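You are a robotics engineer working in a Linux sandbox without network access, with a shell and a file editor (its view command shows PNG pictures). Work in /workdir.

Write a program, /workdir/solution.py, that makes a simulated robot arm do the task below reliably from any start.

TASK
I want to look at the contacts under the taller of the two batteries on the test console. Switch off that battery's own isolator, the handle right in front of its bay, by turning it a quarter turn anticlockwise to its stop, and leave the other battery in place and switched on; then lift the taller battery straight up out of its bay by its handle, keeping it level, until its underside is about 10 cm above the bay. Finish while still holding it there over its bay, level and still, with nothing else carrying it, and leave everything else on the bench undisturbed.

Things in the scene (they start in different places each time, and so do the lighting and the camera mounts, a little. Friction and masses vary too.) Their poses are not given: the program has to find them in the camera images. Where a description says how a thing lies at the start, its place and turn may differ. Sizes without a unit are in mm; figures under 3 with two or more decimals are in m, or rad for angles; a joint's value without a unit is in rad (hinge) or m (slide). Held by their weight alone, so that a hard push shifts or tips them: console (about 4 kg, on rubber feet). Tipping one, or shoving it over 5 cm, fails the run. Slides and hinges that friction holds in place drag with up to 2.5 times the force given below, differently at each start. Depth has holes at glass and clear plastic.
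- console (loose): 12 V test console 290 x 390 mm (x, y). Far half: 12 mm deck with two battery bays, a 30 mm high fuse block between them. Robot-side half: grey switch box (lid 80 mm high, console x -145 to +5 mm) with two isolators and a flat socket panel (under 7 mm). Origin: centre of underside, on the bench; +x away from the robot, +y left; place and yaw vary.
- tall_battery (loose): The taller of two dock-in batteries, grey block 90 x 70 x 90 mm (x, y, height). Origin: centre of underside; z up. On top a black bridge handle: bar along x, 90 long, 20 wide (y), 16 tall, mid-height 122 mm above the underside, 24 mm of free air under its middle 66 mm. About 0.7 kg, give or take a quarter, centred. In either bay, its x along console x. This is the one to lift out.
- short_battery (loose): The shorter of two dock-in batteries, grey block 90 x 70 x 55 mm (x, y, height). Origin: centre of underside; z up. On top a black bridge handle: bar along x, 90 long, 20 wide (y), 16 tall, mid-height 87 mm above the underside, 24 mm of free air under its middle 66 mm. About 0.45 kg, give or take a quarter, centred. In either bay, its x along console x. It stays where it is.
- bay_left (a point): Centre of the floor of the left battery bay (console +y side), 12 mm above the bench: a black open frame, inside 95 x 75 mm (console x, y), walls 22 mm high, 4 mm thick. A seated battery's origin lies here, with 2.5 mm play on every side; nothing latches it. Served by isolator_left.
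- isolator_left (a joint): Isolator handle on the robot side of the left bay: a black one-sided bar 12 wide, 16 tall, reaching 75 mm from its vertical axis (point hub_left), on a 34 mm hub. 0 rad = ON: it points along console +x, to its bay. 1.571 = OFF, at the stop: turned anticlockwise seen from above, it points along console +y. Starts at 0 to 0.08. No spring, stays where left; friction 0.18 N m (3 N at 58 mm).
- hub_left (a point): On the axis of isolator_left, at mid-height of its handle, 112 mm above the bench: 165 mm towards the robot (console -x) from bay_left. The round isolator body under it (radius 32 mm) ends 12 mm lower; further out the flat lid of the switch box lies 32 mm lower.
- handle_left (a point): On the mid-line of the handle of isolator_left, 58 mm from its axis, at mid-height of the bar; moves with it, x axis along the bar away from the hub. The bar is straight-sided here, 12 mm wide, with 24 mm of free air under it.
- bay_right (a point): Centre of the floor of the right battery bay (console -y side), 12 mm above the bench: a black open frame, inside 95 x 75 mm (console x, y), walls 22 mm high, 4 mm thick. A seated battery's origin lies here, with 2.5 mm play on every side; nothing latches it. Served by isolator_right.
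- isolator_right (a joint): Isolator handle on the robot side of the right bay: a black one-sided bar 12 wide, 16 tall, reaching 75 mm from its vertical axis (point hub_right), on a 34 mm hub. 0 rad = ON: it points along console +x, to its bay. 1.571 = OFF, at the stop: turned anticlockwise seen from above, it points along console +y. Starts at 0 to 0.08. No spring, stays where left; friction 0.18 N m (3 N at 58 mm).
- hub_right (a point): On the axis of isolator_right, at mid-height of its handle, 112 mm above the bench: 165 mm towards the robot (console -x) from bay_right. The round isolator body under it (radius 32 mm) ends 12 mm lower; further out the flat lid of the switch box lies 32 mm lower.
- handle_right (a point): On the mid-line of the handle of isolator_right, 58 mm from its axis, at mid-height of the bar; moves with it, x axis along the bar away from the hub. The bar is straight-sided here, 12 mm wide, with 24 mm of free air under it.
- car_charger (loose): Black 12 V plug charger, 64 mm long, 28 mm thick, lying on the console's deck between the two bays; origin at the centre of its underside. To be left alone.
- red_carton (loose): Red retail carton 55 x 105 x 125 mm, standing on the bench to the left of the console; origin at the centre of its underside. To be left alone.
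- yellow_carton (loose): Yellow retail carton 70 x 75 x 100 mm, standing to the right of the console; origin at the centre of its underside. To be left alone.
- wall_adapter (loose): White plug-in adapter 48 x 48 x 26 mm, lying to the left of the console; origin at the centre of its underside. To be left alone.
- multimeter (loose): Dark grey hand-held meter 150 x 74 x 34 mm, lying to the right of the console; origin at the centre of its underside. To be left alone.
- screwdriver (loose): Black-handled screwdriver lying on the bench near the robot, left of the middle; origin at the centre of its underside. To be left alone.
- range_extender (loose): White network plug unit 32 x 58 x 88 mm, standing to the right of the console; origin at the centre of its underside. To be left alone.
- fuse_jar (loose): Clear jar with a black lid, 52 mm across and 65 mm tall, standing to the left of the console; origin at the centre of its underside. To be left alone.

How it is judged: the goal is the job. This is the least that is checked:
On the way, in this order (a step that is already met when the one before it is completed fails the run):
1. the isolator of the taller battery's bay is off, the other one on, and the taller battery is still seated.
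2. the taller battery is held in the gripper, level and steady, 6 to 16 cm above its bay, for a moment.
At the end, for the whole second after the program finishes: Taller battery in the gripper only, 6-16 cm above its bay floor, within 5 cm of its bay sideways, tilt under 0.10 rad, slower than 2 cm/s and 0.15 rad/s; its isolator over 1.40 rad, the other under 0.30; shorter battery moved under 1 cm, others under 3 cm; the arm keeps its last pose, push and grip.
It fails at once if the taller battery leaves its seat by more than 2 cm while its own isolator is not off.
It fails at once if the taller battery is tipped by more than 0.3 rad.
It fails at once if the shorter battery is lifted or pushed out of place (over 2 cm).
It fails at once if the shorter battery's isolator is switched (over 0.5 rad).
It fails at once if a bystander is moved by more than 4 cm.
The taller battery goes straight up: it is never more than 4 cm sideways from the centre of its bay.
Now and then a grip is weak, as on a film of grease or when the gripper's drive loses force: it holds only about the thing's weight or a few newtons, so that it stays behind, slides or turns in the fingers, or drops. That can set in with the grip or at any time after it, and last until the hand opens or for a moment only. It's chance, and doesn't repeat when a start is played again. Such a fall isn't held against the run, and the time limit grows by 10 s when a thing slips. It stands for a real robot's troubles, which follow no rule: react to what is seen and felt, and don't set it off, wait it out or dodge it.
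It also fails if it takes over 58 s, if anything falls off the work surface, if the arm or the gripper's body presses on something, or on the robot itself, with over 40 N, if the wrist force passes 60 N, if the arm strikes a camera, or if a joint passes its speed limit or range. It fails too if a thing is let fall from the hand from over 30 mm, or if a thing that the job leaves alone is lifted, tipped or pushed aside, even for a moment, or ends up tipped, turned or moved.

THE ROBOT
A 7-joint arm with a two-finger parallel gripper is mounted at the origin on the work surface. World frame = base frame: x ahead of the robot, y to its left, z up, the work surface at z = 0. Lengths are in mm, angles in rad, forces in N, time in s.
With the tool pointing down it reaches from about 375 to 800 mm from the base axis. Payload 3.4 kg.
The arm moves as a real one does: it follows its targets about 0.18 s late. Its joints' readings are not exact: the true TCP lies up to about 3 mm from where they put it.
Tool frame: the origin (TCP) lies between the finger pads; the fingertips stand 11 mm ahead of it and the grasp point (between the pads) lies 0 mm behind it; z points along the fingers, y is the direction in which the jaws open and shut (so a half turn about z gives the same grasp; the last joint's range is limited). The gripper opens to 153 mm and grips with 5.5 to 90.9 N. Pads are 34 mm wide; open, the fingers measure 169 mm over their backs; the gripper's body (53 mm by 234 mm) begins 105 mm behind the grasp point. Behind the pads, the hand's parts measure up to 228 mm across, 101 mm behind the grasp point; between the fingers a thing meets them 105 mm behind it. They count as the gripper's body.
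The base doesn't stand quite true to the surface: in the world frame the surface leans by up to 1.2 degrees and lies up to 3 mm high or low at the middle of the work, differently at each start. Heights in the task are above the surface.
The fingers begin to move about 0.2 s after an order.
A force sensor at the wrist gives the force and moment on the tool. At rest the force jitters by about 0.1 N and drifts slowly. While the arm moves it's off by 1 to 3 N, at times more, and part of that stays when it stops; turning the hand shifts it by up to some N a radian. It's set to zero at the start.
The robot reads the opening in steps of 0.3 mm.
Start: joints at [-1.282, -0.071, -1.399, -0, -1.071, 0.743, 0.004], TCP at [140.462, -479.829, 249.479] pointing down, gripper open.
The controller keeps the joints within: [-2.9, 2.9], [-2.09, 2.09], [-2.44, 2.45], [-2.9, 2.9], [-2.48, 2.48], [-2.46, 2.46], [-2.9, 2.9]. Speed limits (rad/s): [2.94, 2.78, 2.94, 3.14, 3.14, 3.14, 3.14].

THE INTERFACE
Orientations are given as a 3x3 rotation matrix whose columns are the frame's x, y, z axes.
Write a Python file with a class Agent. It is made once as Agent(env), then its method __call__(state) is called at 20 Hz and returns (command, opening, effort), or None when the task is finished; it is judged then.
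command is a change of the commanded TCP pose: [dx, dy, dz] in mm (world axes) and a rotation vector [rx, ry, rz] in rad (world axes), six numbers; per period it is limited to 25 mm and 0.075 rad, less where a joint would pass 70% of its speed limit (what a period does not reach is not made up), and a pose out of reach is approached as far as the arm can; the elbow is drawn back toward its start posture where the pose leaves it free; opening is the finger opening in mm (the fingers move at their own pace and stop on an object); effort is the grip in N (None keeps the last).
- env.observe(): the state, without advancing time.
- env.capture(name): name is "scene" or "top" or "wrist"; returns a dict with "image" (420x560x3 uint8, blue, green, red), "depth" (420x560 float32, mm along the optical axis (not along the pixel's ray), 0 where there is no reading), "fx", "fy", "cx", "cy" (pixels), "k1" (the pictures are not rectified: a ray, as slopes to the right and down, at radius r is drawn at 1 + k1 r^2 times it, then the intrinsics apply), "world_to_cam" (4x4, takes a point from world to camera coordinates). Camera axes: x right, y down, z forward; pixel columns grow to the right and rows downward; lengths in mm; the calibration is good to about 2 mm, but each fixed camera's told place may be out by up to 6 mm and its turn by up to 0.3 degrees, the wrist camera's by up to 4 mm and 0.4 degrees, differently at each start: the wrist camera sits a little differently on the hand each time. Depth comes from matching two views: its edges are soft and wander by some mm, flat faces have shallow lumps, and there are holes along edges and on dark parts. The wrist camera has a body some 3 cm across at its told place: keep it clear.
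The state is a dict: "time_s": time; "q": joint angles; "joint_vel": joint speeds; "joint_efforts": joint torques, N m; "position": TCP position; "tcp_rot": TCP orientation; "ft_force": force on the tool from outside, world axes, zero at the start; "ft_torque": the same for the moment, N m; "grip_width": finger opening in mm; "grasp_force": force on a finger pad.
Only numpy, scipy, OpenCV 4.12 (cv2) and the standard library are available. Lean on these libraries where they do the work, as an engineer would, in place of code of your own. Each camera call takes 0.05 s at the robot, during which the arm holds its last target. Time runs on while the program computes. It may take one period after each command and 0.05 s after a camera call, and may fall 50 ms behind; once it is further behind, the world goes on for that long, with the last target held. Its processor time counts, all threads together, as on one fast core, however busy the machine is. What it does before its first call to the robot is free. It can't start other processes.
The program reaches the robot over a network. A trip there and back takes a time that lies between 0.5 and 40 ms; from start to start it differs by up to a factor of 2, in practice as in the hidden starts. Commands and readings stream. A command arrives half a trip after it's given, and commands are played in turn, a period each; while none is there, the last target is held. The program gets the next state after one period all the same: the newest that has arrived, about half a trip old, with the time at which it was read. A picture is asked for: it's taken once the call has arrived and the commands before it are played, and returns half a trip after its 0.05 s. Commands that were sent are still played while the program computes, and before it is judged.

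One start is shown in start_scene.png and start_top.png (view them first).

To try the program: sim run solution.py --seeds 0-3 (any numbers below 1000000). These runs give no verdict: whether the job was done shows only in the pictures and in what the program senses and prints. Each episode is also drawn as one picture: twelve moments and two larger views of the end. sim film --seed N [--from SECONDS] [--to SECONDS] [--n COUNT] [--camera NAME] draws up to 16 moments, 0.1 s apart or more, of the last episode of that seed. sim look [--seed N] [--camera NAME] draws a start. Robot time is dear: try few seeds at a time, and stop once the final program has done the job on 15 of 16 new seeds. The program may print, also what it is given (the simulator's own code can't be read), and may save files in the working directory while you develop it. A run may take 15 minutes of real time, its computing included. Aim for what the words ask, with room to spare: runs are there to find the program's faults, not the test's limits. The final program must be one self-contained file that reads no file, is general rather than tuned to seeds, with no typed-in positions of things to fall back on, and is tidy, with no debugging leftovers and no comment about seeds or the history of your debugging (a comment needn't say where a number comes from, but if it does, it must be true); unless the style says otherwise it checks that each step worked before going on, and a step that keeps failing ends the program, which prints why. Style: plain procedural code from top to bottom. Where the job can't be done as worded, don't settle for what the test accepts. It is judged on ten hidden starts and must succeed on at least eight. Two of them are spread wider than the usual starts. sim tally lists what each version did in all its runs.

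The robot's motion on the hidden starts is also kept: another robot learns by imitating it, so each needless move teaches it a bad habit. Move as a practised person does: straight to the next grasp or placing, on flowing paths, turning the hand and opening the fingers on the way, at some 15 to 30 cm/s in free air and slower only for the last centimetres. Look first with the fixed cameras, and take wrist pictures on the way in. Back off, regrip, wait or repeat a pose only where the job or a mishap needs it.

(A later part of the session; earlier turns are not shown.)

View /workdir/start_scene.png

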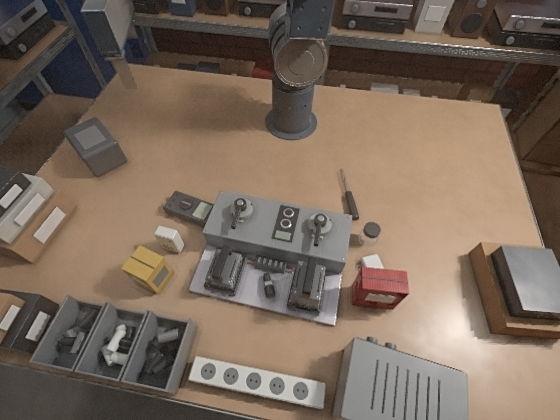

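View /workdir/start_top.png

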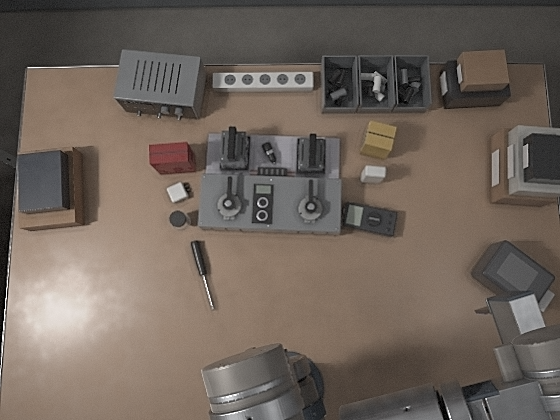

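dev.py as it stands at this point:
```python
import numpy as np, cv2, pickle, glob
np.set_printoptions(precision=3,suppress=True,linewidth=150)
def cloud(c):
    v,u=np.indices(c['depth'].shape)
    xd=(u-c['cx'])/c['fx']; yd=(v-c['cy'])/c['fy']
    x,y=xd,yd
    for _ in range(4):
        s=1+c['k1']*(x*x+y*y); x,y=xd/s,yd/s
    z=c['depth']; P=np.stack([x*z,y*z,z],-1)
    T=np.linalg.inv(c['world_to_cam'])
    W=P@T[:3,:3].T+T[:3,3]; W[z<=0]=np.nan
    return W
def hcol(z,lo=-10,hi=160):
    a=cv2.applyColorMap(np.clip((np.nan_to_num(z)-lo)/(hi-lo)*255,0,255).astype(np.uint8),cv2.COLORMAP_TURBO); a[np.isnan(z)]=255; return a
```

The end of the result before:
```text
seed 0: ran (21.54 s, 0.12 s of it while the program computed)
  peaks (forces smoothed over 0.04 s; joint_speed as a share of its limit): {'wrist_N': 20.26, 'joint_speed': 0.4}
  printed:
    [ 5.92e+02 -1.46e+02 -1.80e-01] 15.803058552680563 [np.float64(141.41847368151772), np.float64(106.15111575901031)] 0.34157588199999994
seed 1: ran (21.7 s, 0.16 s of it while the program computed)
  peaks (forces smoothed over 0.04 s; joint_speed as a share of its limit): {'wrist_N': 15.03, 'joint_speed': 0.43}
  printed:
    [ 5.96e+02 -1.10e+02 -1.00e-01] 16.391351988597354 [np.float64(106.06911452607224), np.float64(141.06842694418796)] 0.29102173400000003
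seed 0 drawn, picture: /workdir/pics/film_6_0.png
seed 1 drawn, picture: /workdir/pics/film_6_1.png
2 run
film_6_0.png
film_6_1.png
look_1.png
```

View /workdir/pics/film_6_0.png

```bash
cd /workdir; cat > v3.py <<'E'
from dev import *
import sys
f=sorted(glob.glob('data/p_*'))[int(sys.argv[1])]
log,shots,bench,con,side=pickle.load(open(f,'rb'));print(con,side)
ims=[];hs=[]
for tag,n,c,st in shots:
    if n!='wrist':continue
    im=c['image'][:310].copy();cv2.putText(im,f"{tag} {st['time_s']:.1f}",(5,20),0,.6,(0,255,0),2);ims.append(im);hs.append(hcol(cloud(c)[:310,:,2],0,260))
for nm,L in(('v.png',ims),('v2.png',hs)):
    while len(L)%4:L.append(L[0]*0)
    cv2.imwrite(nm,np.vstack([np.hstack(L[i:i+4]) for i in range(0,len(L),4)]))
inv=np.linalg.inv(bench)
for tag,st,cmd in log[1::3]:
    print(tag,'%.2f'%st['time_s'],cmd[[0,1,2,5]].round(2),(inv[:3,:3]@st['position']+inv[:3,3]-cmd[:3]).round(1),st['ft_force'].round(1),st['ft_torque'].round(2),'%.1f %.1f'%(st['grip_width'],st['grasp_force']))
E
python3 v3.py 0
```

View /workdir/v.png

View /workdir/v2.png

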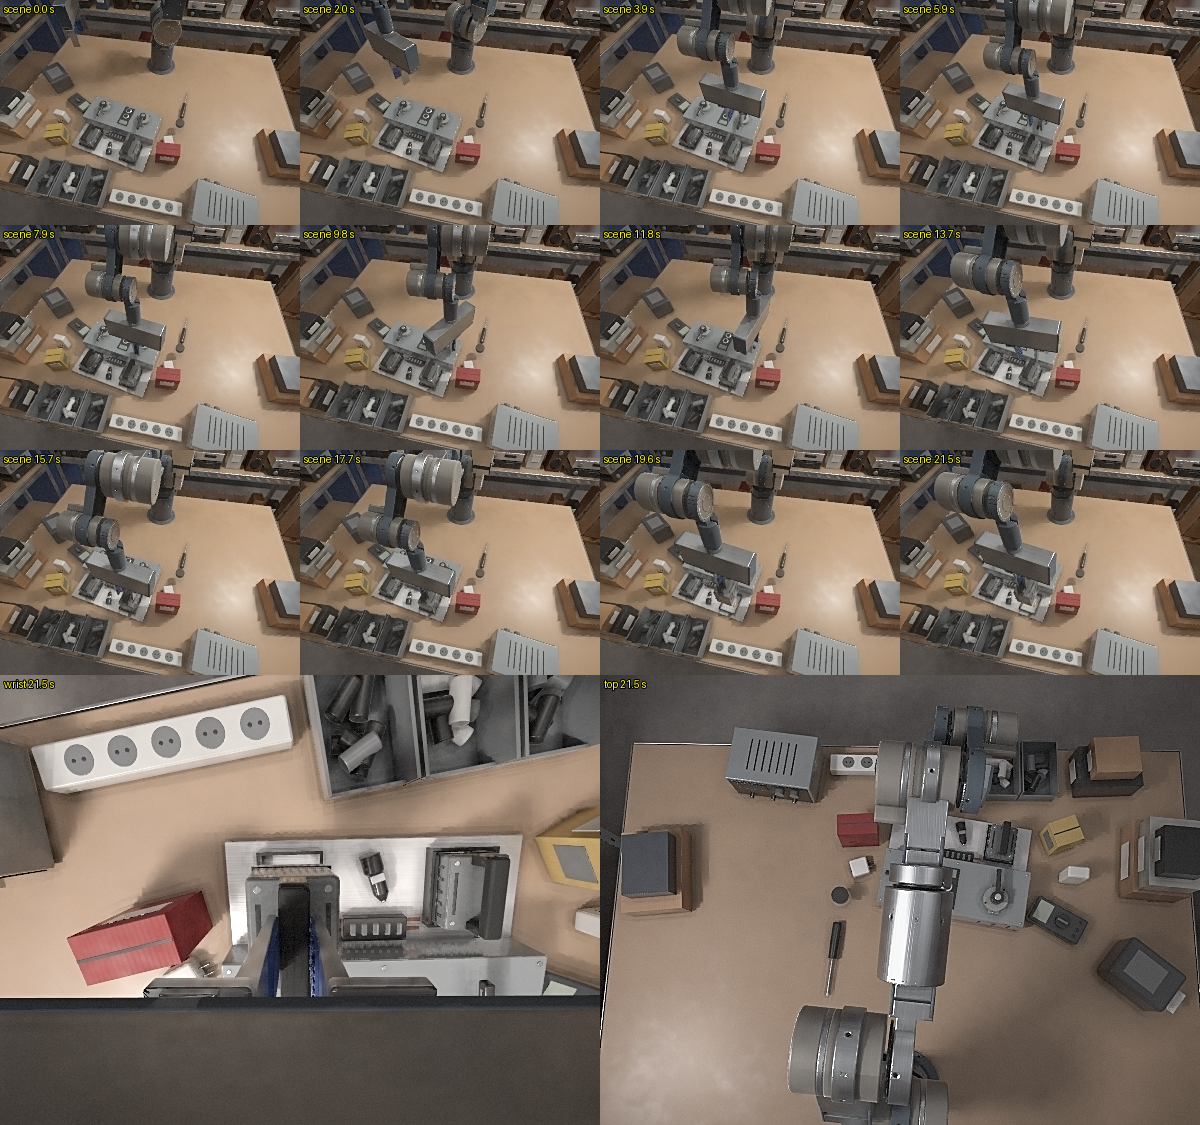

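```text
[ 592.   -146.     -0.18] 1
app 0.28 [ 140.47 -476.38  247.84   -1.28] [-0.5 -0.2 -0. ] [0.  0.1 0.1] [ 0.   -0.   -0.01] 152.8 0.0
app 0.42 [ 147.58 -472.96  248.12   -1.27] [-6.8 -3.4 -0.3] [-0.8 -0.2  0.2] [-0.01  0.03  0.01] 152.8 0.0
app 0.57 [ 162.84 -465.28  248.71   -1.23] [-15.3  -8.   -0.1] [-1.3  0.4 -0.9] [-0.02  0.07  0.01] 128.8 0.0
app 0.72 [ 185.45 -453.05  249.57   -1.17] [-23.3 -12.9  -0.3] [-1.4 -1.2 -0.2] [-0.02  0.05  0.02] 96.0 0.0
app 0.88 [ 214.23 -435.94  250.61   -1.1 ] [-30.  -18.2  -0.5] [-0.8 -0.4 -0.7] [-0.04  0.05  0.01] 62.5 0.0
app 1.02 [ 247.73 -413.74  251.75   -1.01] [-35.5 -23.9  -0.6] [ 1.1  0.6 -0.1] [-0.02  0.04 -0.02] 50.7 0.0
app 1.18 [ 284.38 -386.51  252.84   -0.92] [-39.2 -29.6  -0.5] [-0.5 -1.1 -0. ] [-0.04  0.04  0.  ] 50.0 0.0
app 1.32 [ 322.54 -354.68  253.73   -0.82] [-41.1 -35.   -0.3] [-1.8 -0.1 -0.5] [-0.03  0.02  0.01] 50.0 0.0
app 1.48 [ 360.69 -319.07  254.25   -0.72] [-41.2 -39.6  -0.3] [-0.5 -0.   0.1] [-0.04  0.04 -0.01] 50.0 0.0
app 1.62 [ 397.47 -280.92  254.21   -0.62] [-40.5 -42.1   0.5] [-0.7  0.9  1.4] [-0.01  0.03  0.  ] 50.0 0.0
app 1.77 [ 431.75 -241.76  253.42   -0.53] [-37.9 -43.6   1.5] [-1.3  1.2 -0.5] [-0.04  0.02 -0.  ] 50.0 0.0
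app 1.93 [ 462.73 -203.25  251.7    -0.46] [-34.5 -43.1   2.5] [0.6 0.4 0. ] [-0.01  0.   -0.02] 50.0 0.0
app 2.08 [ 489.87 -167.    248.88   -0.39] [-30.5 -40.8   3.7] [-0.8 -0.2 -0.3] [-0.    0.   -0.01] 50.0 0.0
app 2.23 [ 512.95 -134.41  244.86   -0.33] [-26.1 -36.9   5. ] [-1.7 -0.4  0.5] [-0.    0.02 -0.01] 50.0 0.0
app 2.38 [ 531.99 -106.48  239.58   -0.28] [-21.8 -31.7   6.4] [-1.9 -0.4  0. ] [ 0.01  0.01 -0.03] 50.0 0.0
app 2.52 [547.22 -83.75 233.04  -0.25] [-17.7 -25.9   7.8] [-2.2 -0.4 -0. ] [ 0.    0.01 -0.  ] 50.0 0.0
app 2.67 [559.01 -66.26 225.32  -0.22] [-13.9 -20.    9.1] [-0.9  0.3 -0.4] [0.03 0.02 0.01] 50.0 0.0
app 2.88 [567.82 -53.64 216.62  -0.21] [ -8.6 -11.6   8.1] [-1.  -0.6 -0.3] [ 0.01  0.03 -0.01] 50.0 0.0
app 3.02 [574.15 -45.16 207.17  -0.19] [ -7.7 -10.8  10.8] [-1.4 -1.1  1.1] [-0.02  0.04 -0.01] 50.0 0.0
app 3.23 [578.5  -39.94 197.3   -0.19] [-4.  -5.5  9.3] [-1.2 -0.6 -0.6] [ 0.01  0.05 -0.01] 50.0 0.0
app 3.38 [581.34 -37.05 187.4   -0.18] [-2.9 -4.4 11.8] [-1.5 -0.5 -0.2] [-0.04  0.04 -0.01] 50.0 0.0
app 3.58 [583.08 -35.65 177.89  -0.18] [-2.1 -2.   8.7] [-1.5 -0.5 -0.3] [-0.02  0.06 -0.03] 50.0 0.0
app 3.73 [584.04 -35.1  169.2   -0.18] [-1.  -1.4 10.2] [-1.3 -0.4 -0. ] [-0.01  0.03 -0.03] 50.0 0.0
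app 3.93 [584.52 -34.93 161.75  -0.18] [-0.8 -0.7  7.1] [-2.  -0.1 -0.8] [-0.03  0.08 -0.01] 50.0 0.0
app 4.08 [584.71 -34.91 155.9   -0.18] [-0.1 -0.5  7.3] [-1.3 -0.8  0.1] [-0.04  0.04 -0.02] 50.0 0.0
app 4.29 [584.77 -34.91 151.96  -0.18] [-0.3 -0.4  4. ] [-1.6 -0.3 -0.3] [-0.03  0.03 -0.  ] 50.0 0.0
app 4.44 [584.77 -34.91 150.12  -0.18] [ 0.1 -0.4  3.1] [-1.2 -0.5 -0.1] [-0.03  0.04 -0.  ] 50.0 0.0
app 4.59 [584.77 -34.91 150.    -0.18] [ 0.  -0.4  1.3] [-1.2 -0.4 -0.3] [-0.05  0.04 -0.01] 50.0 0.0
app 4.74 [584.77 -34.91 150.    -0.18] [ 0.1 -0.4  0.8] [-1.6 -0.5  0. ] [-0.02  0.04 -0.03] 50.0 0.0
app 4.89 [584.77 -34.91 150.    -0.18] [ 0.2 -0.4  0.9] [-1.4 -0.4 -0.2] [-0.03  0.06 -0.02] 50.0 0.0
down 5.09 [584.77 -34.91 149.77  -0.18] [ 0.3 -0.4  1. ] [-1.4 -0.3 -0.1] [-0.01  0.06 -0.01] 50.0 0.0
down 5.24 [584.77 -34.91 146.37  -0.18] [ 0.2 -0.4  3.8] [-1.5 -0.7  0.3] [-0.01  0.05 -0.02] 50.0 0.0
down 5.39 [584.77 -34.91 139.63  -0.18] [ 0.4 -0.4  7.5] [-1.6 -0.1  0.1] [-0.01  0.04 -0.01] 50.0 0.0
down 5.54 [584.77 -34.91 131.    -0.18] [ 0.1 -0.4  9.5] [-1.4 -0.5  0.4] [-0.03  0.05 -0.02] 50.0 0.0
down 5.69 [584.77 -34.91 122.37  -0.18] [-0.1 -0.3  9.6] [-1.2 -0.5  0.6] [-0.03  0.06 -0.02] 50.0 0.0
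down 5.84 [584.77 -34.91 115.63  -0.18] [-0.2 -0.4  8. ] [-0.9 -0.8 -0.3] [-0.02  0.04  0.  ] 50.0 0.0
down 5.99 [584.77 -34.91 112.23  -0.18] [-0.3 -0.3  4.8] [-0.9  0.1 -0.1] [-0.01  0.04 -0.04] 50.0 0.0
down 6.14 [584.77 -34.91 112.    -0.18] [-0.2 -0.4  1.6] [-1.6 -0.3 -0.2] [-0.01  0.07 -0.03] 50.0 0.0
down 6.29 [584.77 -34.91 112.    -0.18] [ 0.2 -0.4  1.1] [-1.5 -0.7 -0. ] [-0.02  0.04  0.  ] 50.0 0.0
close 6.50 [584.77 -34.91 112.    -0.18] [ 0.3 -0.4  1. ] [-1.3 -0.2 -0. ] [-0.03  0.03  0.01] 50.0 0.0
close 6.65 [584.77 -34.91 112.    -0.18] [ 0.2 -0.4  0.8] [-1.4 -0.4 -0.2] [-0.03  0.05 -0.  ] 36.2 0.0
close 6.80 [584.77 -34.91 112.    -0.18] [1.4 4.8 0.7] [ 2.1 20.5  0.3] [ 4.79 -0.79  0.01] 13.5 10.2
close 6.95 [584.77 -34.91 112.    -0.18] [1.5 5.6 0.7] [ 2.1 18.4  0.6] [ 4.36 -0.77 -0.04] 12.2 10.0
close 7.10 [584.77 -34.91 112.    -0.18] [1.5 5.6 0.7] [ 2.1 18.5  0.4] [ 4.35 -0.79 -0.03] 12.2 10.0
close 7.25 [584.77 -34.91 112.    -0.18] [1.5 5.6 0.7] [ 1.8 18.3  0.4] [ 4.37 -0.71 -0.04] 12.2 10.0
close 7.40 [584.77 -34.91 112.    -0.18] [1.5 5.6 0.7] [ 2.  18.2  0.5] [ 4.35 -0.71 -0.03] 12.2 10.0
close 7.55 [584.77 -34.91 112.    -0.18] [1.5 5.6 0.7] [ 1.9 18.3  0.7] [ 4.37 -0.72 -0.01] 12.2 10.0
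close 7.70 [584.77 -34.91 112.    -0.18] [1.5 5.6 0.7] [ 1.7 18.2  0.6] [ 4.35 -0.65 -0.03] 12.2 10.0
close 7.85 [584.77 -34.91 112.    -0.18] [1.5 5.6 0.7] [ 1.7 18.3  0.4] [ 4.35 -0.68 -0.03] 12.2 10.0
turn 8.05 [584.9  -34.15 112.    -0.17] [1.4 4.8 0.7] [ 1.8 18.1  0.8] [ 4.26 -0.63 -0.09] 12.2 10.0
turn 8.20 [585.24 -31.89 112.    -0.13] [1.1 2.7 0.6] [ 1.9 14.8  2.6] [ 3.58 -0.73 -0.29] 12.2 10.0
turn 8.35 [585.59 -28.19 112.    -0.06] [ 0.9 -0.5  0.6] [1.7 7.2 2.5] [ 1.97 -0.71 -0.39] 12.8 10.2
turn 8.50 [585.69 -23.18 112.     0.02] [ 1.2 -4.5  0.7] [1.9 0.9 1.5] [ 0.39 -0.7  -0.47] 13.9 10.6
turn 8.65 [585.23 -17.06 112.     0.13] [ 2.2 -6.2  0.7] [ 2.6 -0.6  1.4] [ 0.39 -0.88 -0.45] 14.2 10.6
turn 8.80 [583.9  -10.14 112.     0.25] [ 3.9 -7.2  0.7] [2.8 1.3 0.9] [ 0.46 -0.82 -0.45] 14.5 10.7
turn 8.95 [581.5   -2.83 112.     0.38] [ 5.7 -7.7  0.8] [2.6 0.8 0.4] [ 0.57 -1.2  -0.47] 14.9 10.7
turn 9.10 [577.96   4.44 112.     0.52] [ 7.8 -7.7  0.9] [ 5.5  2.4 -0.6] [ 0.88 -1.66 -0.46] 14.9 10.9
turn 9.25 [573.39  11.22 112.     0.66] [ 9.7 -6.8  0.9] [ 8.1  3.9 -1.5] [ 1.23 -2.1  -0.46] 15.2 10.9
turn 9.40 [568.04  17.15 112.     0.8 ] [11.4 -5.4  1.1] [ 8.9  5.8 -1.9] [ 1.73 -2.48 -0.43] 15.2 10.9
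turn 9.55 [562.32  22.01 112.     0.93] [12.6 -3.5  1.1] [11.5  8.6 -4.1] [ 2.36 -2.82 -0.38] 15.2 10.9
turn 9.70 [556.66  25.73 112.     1.05] [13.1 -1.4  1.2] [11.8 10.6 -4.4] [ 2.79 -2.83 -0.32] 15.5 10.7
turn 9.85 [551.51  28.36 112.     1.15] [11.7  0.   1.1] [ 9.7 11.3 -2.3] [ 3.03 -2.48 -0.33] 15.2 10.6
turn 10.00 [547.25  30.08 112.     1.23] [10.4  1.5  1.1] [ 8.8 13.3 -2.9] [ 3.35 -2.25 -0.29] 15.2 10.6
turn 10.15 [544.15  31.09 112.     1.28] [8.8 2.7 1.1] [ 8.1 14.4 -2.5] [ 3.61 -2.06 -0.28] 15.2 10.5
turn 10.30 [542.43  31.57 112.     1.31] [7.  3.6 1. ] [ 7.4 14.1 -1.2] [ 3.81 -1.88 -0.28] 15.2 10.5
turn 10.45 [542.1   31.66 112.     1.32] [5.3 4.2 1. ] [ 6.8 15.2 -1.5] [ 3.91 -1.78 -0.27] 15.2 10.4
turn 10.60 [542.1   31.66 112.     1.32] [4.6 4.4 1. ] [ 7.1 15.1 -0.8] [ 3.96 -1.73 -0.26] 15.2 10.4
turn 10.75 [542.1   31.66 112.     1.32] [4.5 4.5 1. ] [ 6.4 15.2 -0.9] [ 3.97 -1.7  -0.25] 15.2 10.5
turn 10.90 [542.1   31.66 112.     1.32] [4.5 4.5 1. ] [ 6.8 15.3 -0.6] [ 3.99 -1.71 -0.28] 15.2 10.5
open 11.10 [542.1   31.66 112.     1.32] [4.5 4.5 1. ] [ 6.8 15.  -0.7] [ 3.99 -1.72 -0.26] 15.2 10.5
open 11.25 [542.1   31.66 112.     1.32] [1.  1.1 0.4] [-1.7 -2.9  0.1] [-0.15  0.09 -0.02] 28.7 0.0
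open 11.40 [542.1   31.66 112.     1.32] [0.4 0.2 0. ] [-1.4 -2.4  0. ] [-0.09  0.06 -0.02] 48.7 0.0
hop 11.55 [542.09  31.66 112.35   1.32] [ 0.2 -0.1 -0. ] [-1.1 -2.1  0. ] [-0.09  0.03 -0.03] 50.0 0.0
hop 11.70 [541.86  31.71 117.43   1.32] [-0.3 -0.3 -4.6] [-1.3 -2.5 -0.4] [-0.07  0.05 -0.04] 50.0 0.0
hop 11.85 [541.46  31.78 127.86   1.32] [ -0.5  -0.4 -10.5] [-1.5 -2.8 -0.1] [-0.08  0.05 -0.02] 59.5 0.0
hop 12.00 [541.27  31.67 142.12   1.31] [  0.1  -0.3 -14.1] [-0.9 -2.8 -0.8] [-0.09  0.05 -0.02] 59.8 0.0
hop 12.21 [542.21  30.9  158.35   1.28] [ -0.1   0.4 -13.8] [-1.2 -2.8  0.3] [-0.09  0.04 -0.03] 60.2 0.0
hop 12.36 [545.76  28.65 174.69   1.22] [ -3.8   1.8 -17.3] [-0.9 -1.5 -1.1] [-0.08  0.07 -0.03] 60.2 0.0
hop 12.56 [553.6   24.01 189.59   1.12] [-4.9  3.3 -9.7] [-1.1 -1.1  0.6] [-0.08  0.02 -0.02] 60.2 0.0
hop 12.71 [566.94  16.27 201.88   0.97] [-13.2   7.3 -10.9] [-2.3 -2.7  0.2] [-0.05  0.09 -0.03] 60.2 0.0
hop 12.86 [585.83   5.42 210.75   0.78] [-19.9  11.2  -8.4] [-2.5 -1.8 -0.3] [-0.05  0.08 -0.02] 60.2 0.0
hop 13.07 [608.76  -7.7  215.7    0.55] [-18.6  10.8  -1.7] [-0.9 -1.   0.3] [-0.05  0.02 -0.02] 60.2 0.0
hop 13.22 [632.87 -21.47 216.53   0.33] [-26.   14.5   0.8] [-2.6 -1.4  0.8] [-0.03  0.13 -0.01] 60.2 0.0
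hop 13.37 [654.82 -33.99 213.42   0.13] [-24.4  13.9   5.3] [-1.3 -0.6 -0.5] [-0.06  0.05 -0.02] 60.2 0.0
hop 13.57 [671.85 -43.7  207.08  -0.02] [-16.6   9.1   8.1] [-2.2 -0.3 -0.2] [-0.05  0.06 -0.02] 60.2 0.0
hop 13.72 [682.75 -49.91 198.81  -0.12] [-12.8   7.   10.9] [-2.   0.  -0.1] [-0.04  0.04 -0.02] 60.2 0.0
hop 13.92 [688.11 -52.96 190.37  -0.16] [-4.5  2.1  8.6] [-1.7 -1.4 -0.5] [-0.07  0.01 -0.01] 60.2 0.0
hop 14.07 [689.82 -53.94 183.65  -0.18] [-2.7  0.9  8.8] [-1.4  0.1  0.5] [-0.03  0.07 -0.02] 60.2 0.0
hop 14.22 [690.04 -54.07 180.24  -0.18] [-0.8  0.2  6.3] [-1.1 -0.6 -0.1] [-0.03  0.04  0.01] 60.2 0.0
hop 14.37 [690.04 -54.07 180.    -0.18] [-0.7 -0.1  2. ] [-1.6 -0.4 -0.1] [-0.01  0.04 -0.03] 60.2 0.0
hop 14.52 [690.04 -54.07 180.    -0.18] [-0.2 -0.2  1.1] [-1.5 -0.4  0.1] [-0.03  0.03 -0.01] 60.2 0.0
hop 14.67 [690.04 -54.07 180.    -0.18] [ 0.1 -0.3  1. ] [-1.4 -0.7  0.2] [-0.02  0.07 -0.  ] 60.2 0.0
hop 14.88 [690.04 -54.07 177.28  -0.18] [ 0.3 -0.4  3.5] [-1.4 -0.6  0. ] [-0.03  0.04  0.01] 60.2 0.0
hop 15.03 [690.04 -54.07 169.69  -0.18] [ 0.6 -0.5  8.5] [-1.6 -0.7  0.3] [-0.03  0.05 -0.02] 60.2 0.0
hop 15.18 [690.04 -54.07 158.91  -0.18] [ 0.3 -0.5 11.8] [-1.5 -0.1  0.5] [-0.03  0.03 -0.01] 60.2 0.0
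hop 15.32 [690.04 -54.07 147.27  -0.18] [-0.1 -0.6 12.7] [-2.  -0.2 -0.4] [-0.03  0.04 -0.02] 60.2 0.0
hop 15.47 [690.04 -54.07 137.32  -0.18] [-0.3 -0.7 11.3] [-1.4 -0.6 -0. ] [-0.03  0.06 -0.04] 60.2 0.0
hop 15.62 [690.04 -54.07 131.22  -0.18] [-0.4 -0.8  7.7] [-0.4 -0.2 -0.1] [-0.03  0.03 -0.02] 60.2 0.0
hop 15.78 [690.04 -54.07 130.    -0.18] [-0.4 -0.7  2.8] [-1.3 -0.2 -0.5] [-0.04  0.05 -0.01] 60.2 0.0
hop 15.93 [690.04 -54.07 130.    -0.18] [ 0.  -0.5  1.2] [-1.4 -0.2 -0.4] [-0.03  0.05 -0.01] 60.2 0.0
grip 16.12 [690.04 -54.07 130.    -0.18] [ 0.5 -0.4  1.2] [-1.3 -0.3 -0.2] [-0.02  0.06 -0.01] 60.2 0.0
grip 16.27 [690.04 -54.07 130.    -0.18] [ 0.5 -0.5  1. ] [-1.5 -0.4  0.2] [-0.03  0.06 -0.03] 55.1 0.0
grip 16.43 [690.04 -54.07 130.    -0.18] [ 0.8 -0.3  0.9] [-0.4  4.3  4.3] [ 1.09 -0.16  0.04] 25.0 2.1
grip 16.57 [690.04 -54.07 130.    -0.18] [0.8 0.4 0.8] [0.6 3.5 1.3] [ 1.02 -0.49  0.17] 19.6 59.7
grip 16.73 [690.04 -54.07 130.    -0.18] [0.8 0.4 0.8] [1.4 3.9 2.8] [ 1.13 -0.68  0.17] 19.6 59.7
grip 16.88 [690.04 -54.07 130.    -0.18] [0.8 0.4 0.8] [1.7 3.9 2.8] [ 1.09 -0.76  0.15] 19.6 59.7
grip 17.02 [690.04 -54.07 130.    -0.18] [0.8 0.4 0.8] [1.6 3.5 2.5] [ 1.07 -0.78  0.17] 19.6 59.7
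grip 17.18 [690.04 -54.07 130.    -0.18] [0.8 0.4 0.8] [1.7 3.8 2.8] [ 1.09 -0.77  0.16] 19.6 59.7
grip 17.32 [690.04 -54.07 130.    -0.18] [0.8 0.4 0.8] [1.7 3.7 2.5] [ 1.09 -0.77  0.18] 19.6 59.7
grip 17.48 [690.04 -54.07 130.    -0.18] [0.7 0.4 0.7] [1.7 4.  2.8] [ 1.07 -0.76  0.18] 19.6 59.7
lift 17.68 [690.04 -54.07 131.09  -0.18] [ 0.8  0.4 -0.3] [1.8 3.5 2. ] [ 1.05 -0.8   0.18] 19.6 59.7
lift 17.82 [690.04 -54.07 136.7   -0.18] [-0.1  0.4 -5.6] [ 0.8  2.6 -7.5] [ 0.96 -0.59  0.13] 19.6 59.7
lift 17.98 [690.04 -54.07 146.54  -0.18] [ -1.2   0.3 -11.9] [ 0.4  3.1 -8.8] [ 0.97 -0.75  0.15] 19.6 59.7
lift 18.12 [690.04 -54.07 159.66  -0.18] [ -0.9  -0.1 -14.5] [-0.7  2.4 -8.8] [ 0.92 -0.32  0.09] 19.6 59.8
lift 18.27 [690.04 -54.07 174.77  -0.18] [ -0.5  -1.  -15.5] [-1.3 -0.5 -7.3] [-0.04  0.   -0.01] 19.6 59.7
lift 18.43 [690.04 -54.07 190.4   -0.18] [  0.   -1.4 -15.9] [-2.  -0.  -6.6] [-0.05  0.   -0.02] 19.6 59.7
lift 18.57 [690.04 -54.07 205.    -0.18] [  0.2  -1.1 -15.3] [-1.9 -0.1 -6.8] [-0.04  0.02 -0.03] 19.6 59.7
lift 18.73 [690.04 -54.07 217.16  -0.18] [  0.3  -0.6 -12.9] [-1.5 -0.1 -7.1] [-0.04  0.01 -0.03] 19.6 59.7
lift 18.88 [690.04 -54.07 225.68  -0.18] [ 0.4 -0.5 -8.8] [-1.4  0.3 -7.1] [-0.06  0.01 -0.01] 19.6 59.7
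lift 19.02 [690.04 -54.07 229.73  -0.18] [ 0.2 -0.5 -4. ] [-1.5 -0.6 -6.9] [-0.06  0.01 -0.01] 19.6 59.7
lift 19.18 [690.04 -54.07 230.    -0.18] [-0.1 -0.4 -0.6] [-1.5 -0.  -6.8] [-0.03  0.01 -0.02] 19.6 59.7
lift 19.32 [690.04 -54.07 230.    -0.18] [-0.3 -0.3 -0.1] [-1.5 -0.1 -7.5] [-0.05  0.03 -0.01] 19.6 59.7
lift 19.48 [690.04 -54.07 230.    -0.18] [-0.2 -0.4  0. ] [-1.5 -0.3 -7.6] [-0.03  0.    0.  ] 19.6 59.7
lift 19.62 [690.04 -54.07 230.    -0.18] [-0.  -0.4  0.2] [-1.2 -0.  -7.4] [-0.03  0.02  0.  ] 19.6 59.7
lift 19.77 [690.04 -54.07 230.    -0.18] [ 0.2 -0.4  0.3] [-1.5 -0.2 -7.2] [-0.03  0.02 -0.02] 19.6 59.7
lift 19.93 [690.04 -54.07 230.    -0.18] [ 0.2 -0.4  0.5] [-1.3 -0.3 -7.1] [-0.05  0.01 -0.03] 19.6 59.7
lift 20.07 [690.04 -54.07 230.    -0.18] [ 0.1 -0.4  0.6] [-1.3 -0.1 -7.2] [-0.05  0.01 -0.01] 19.6 59.7
```

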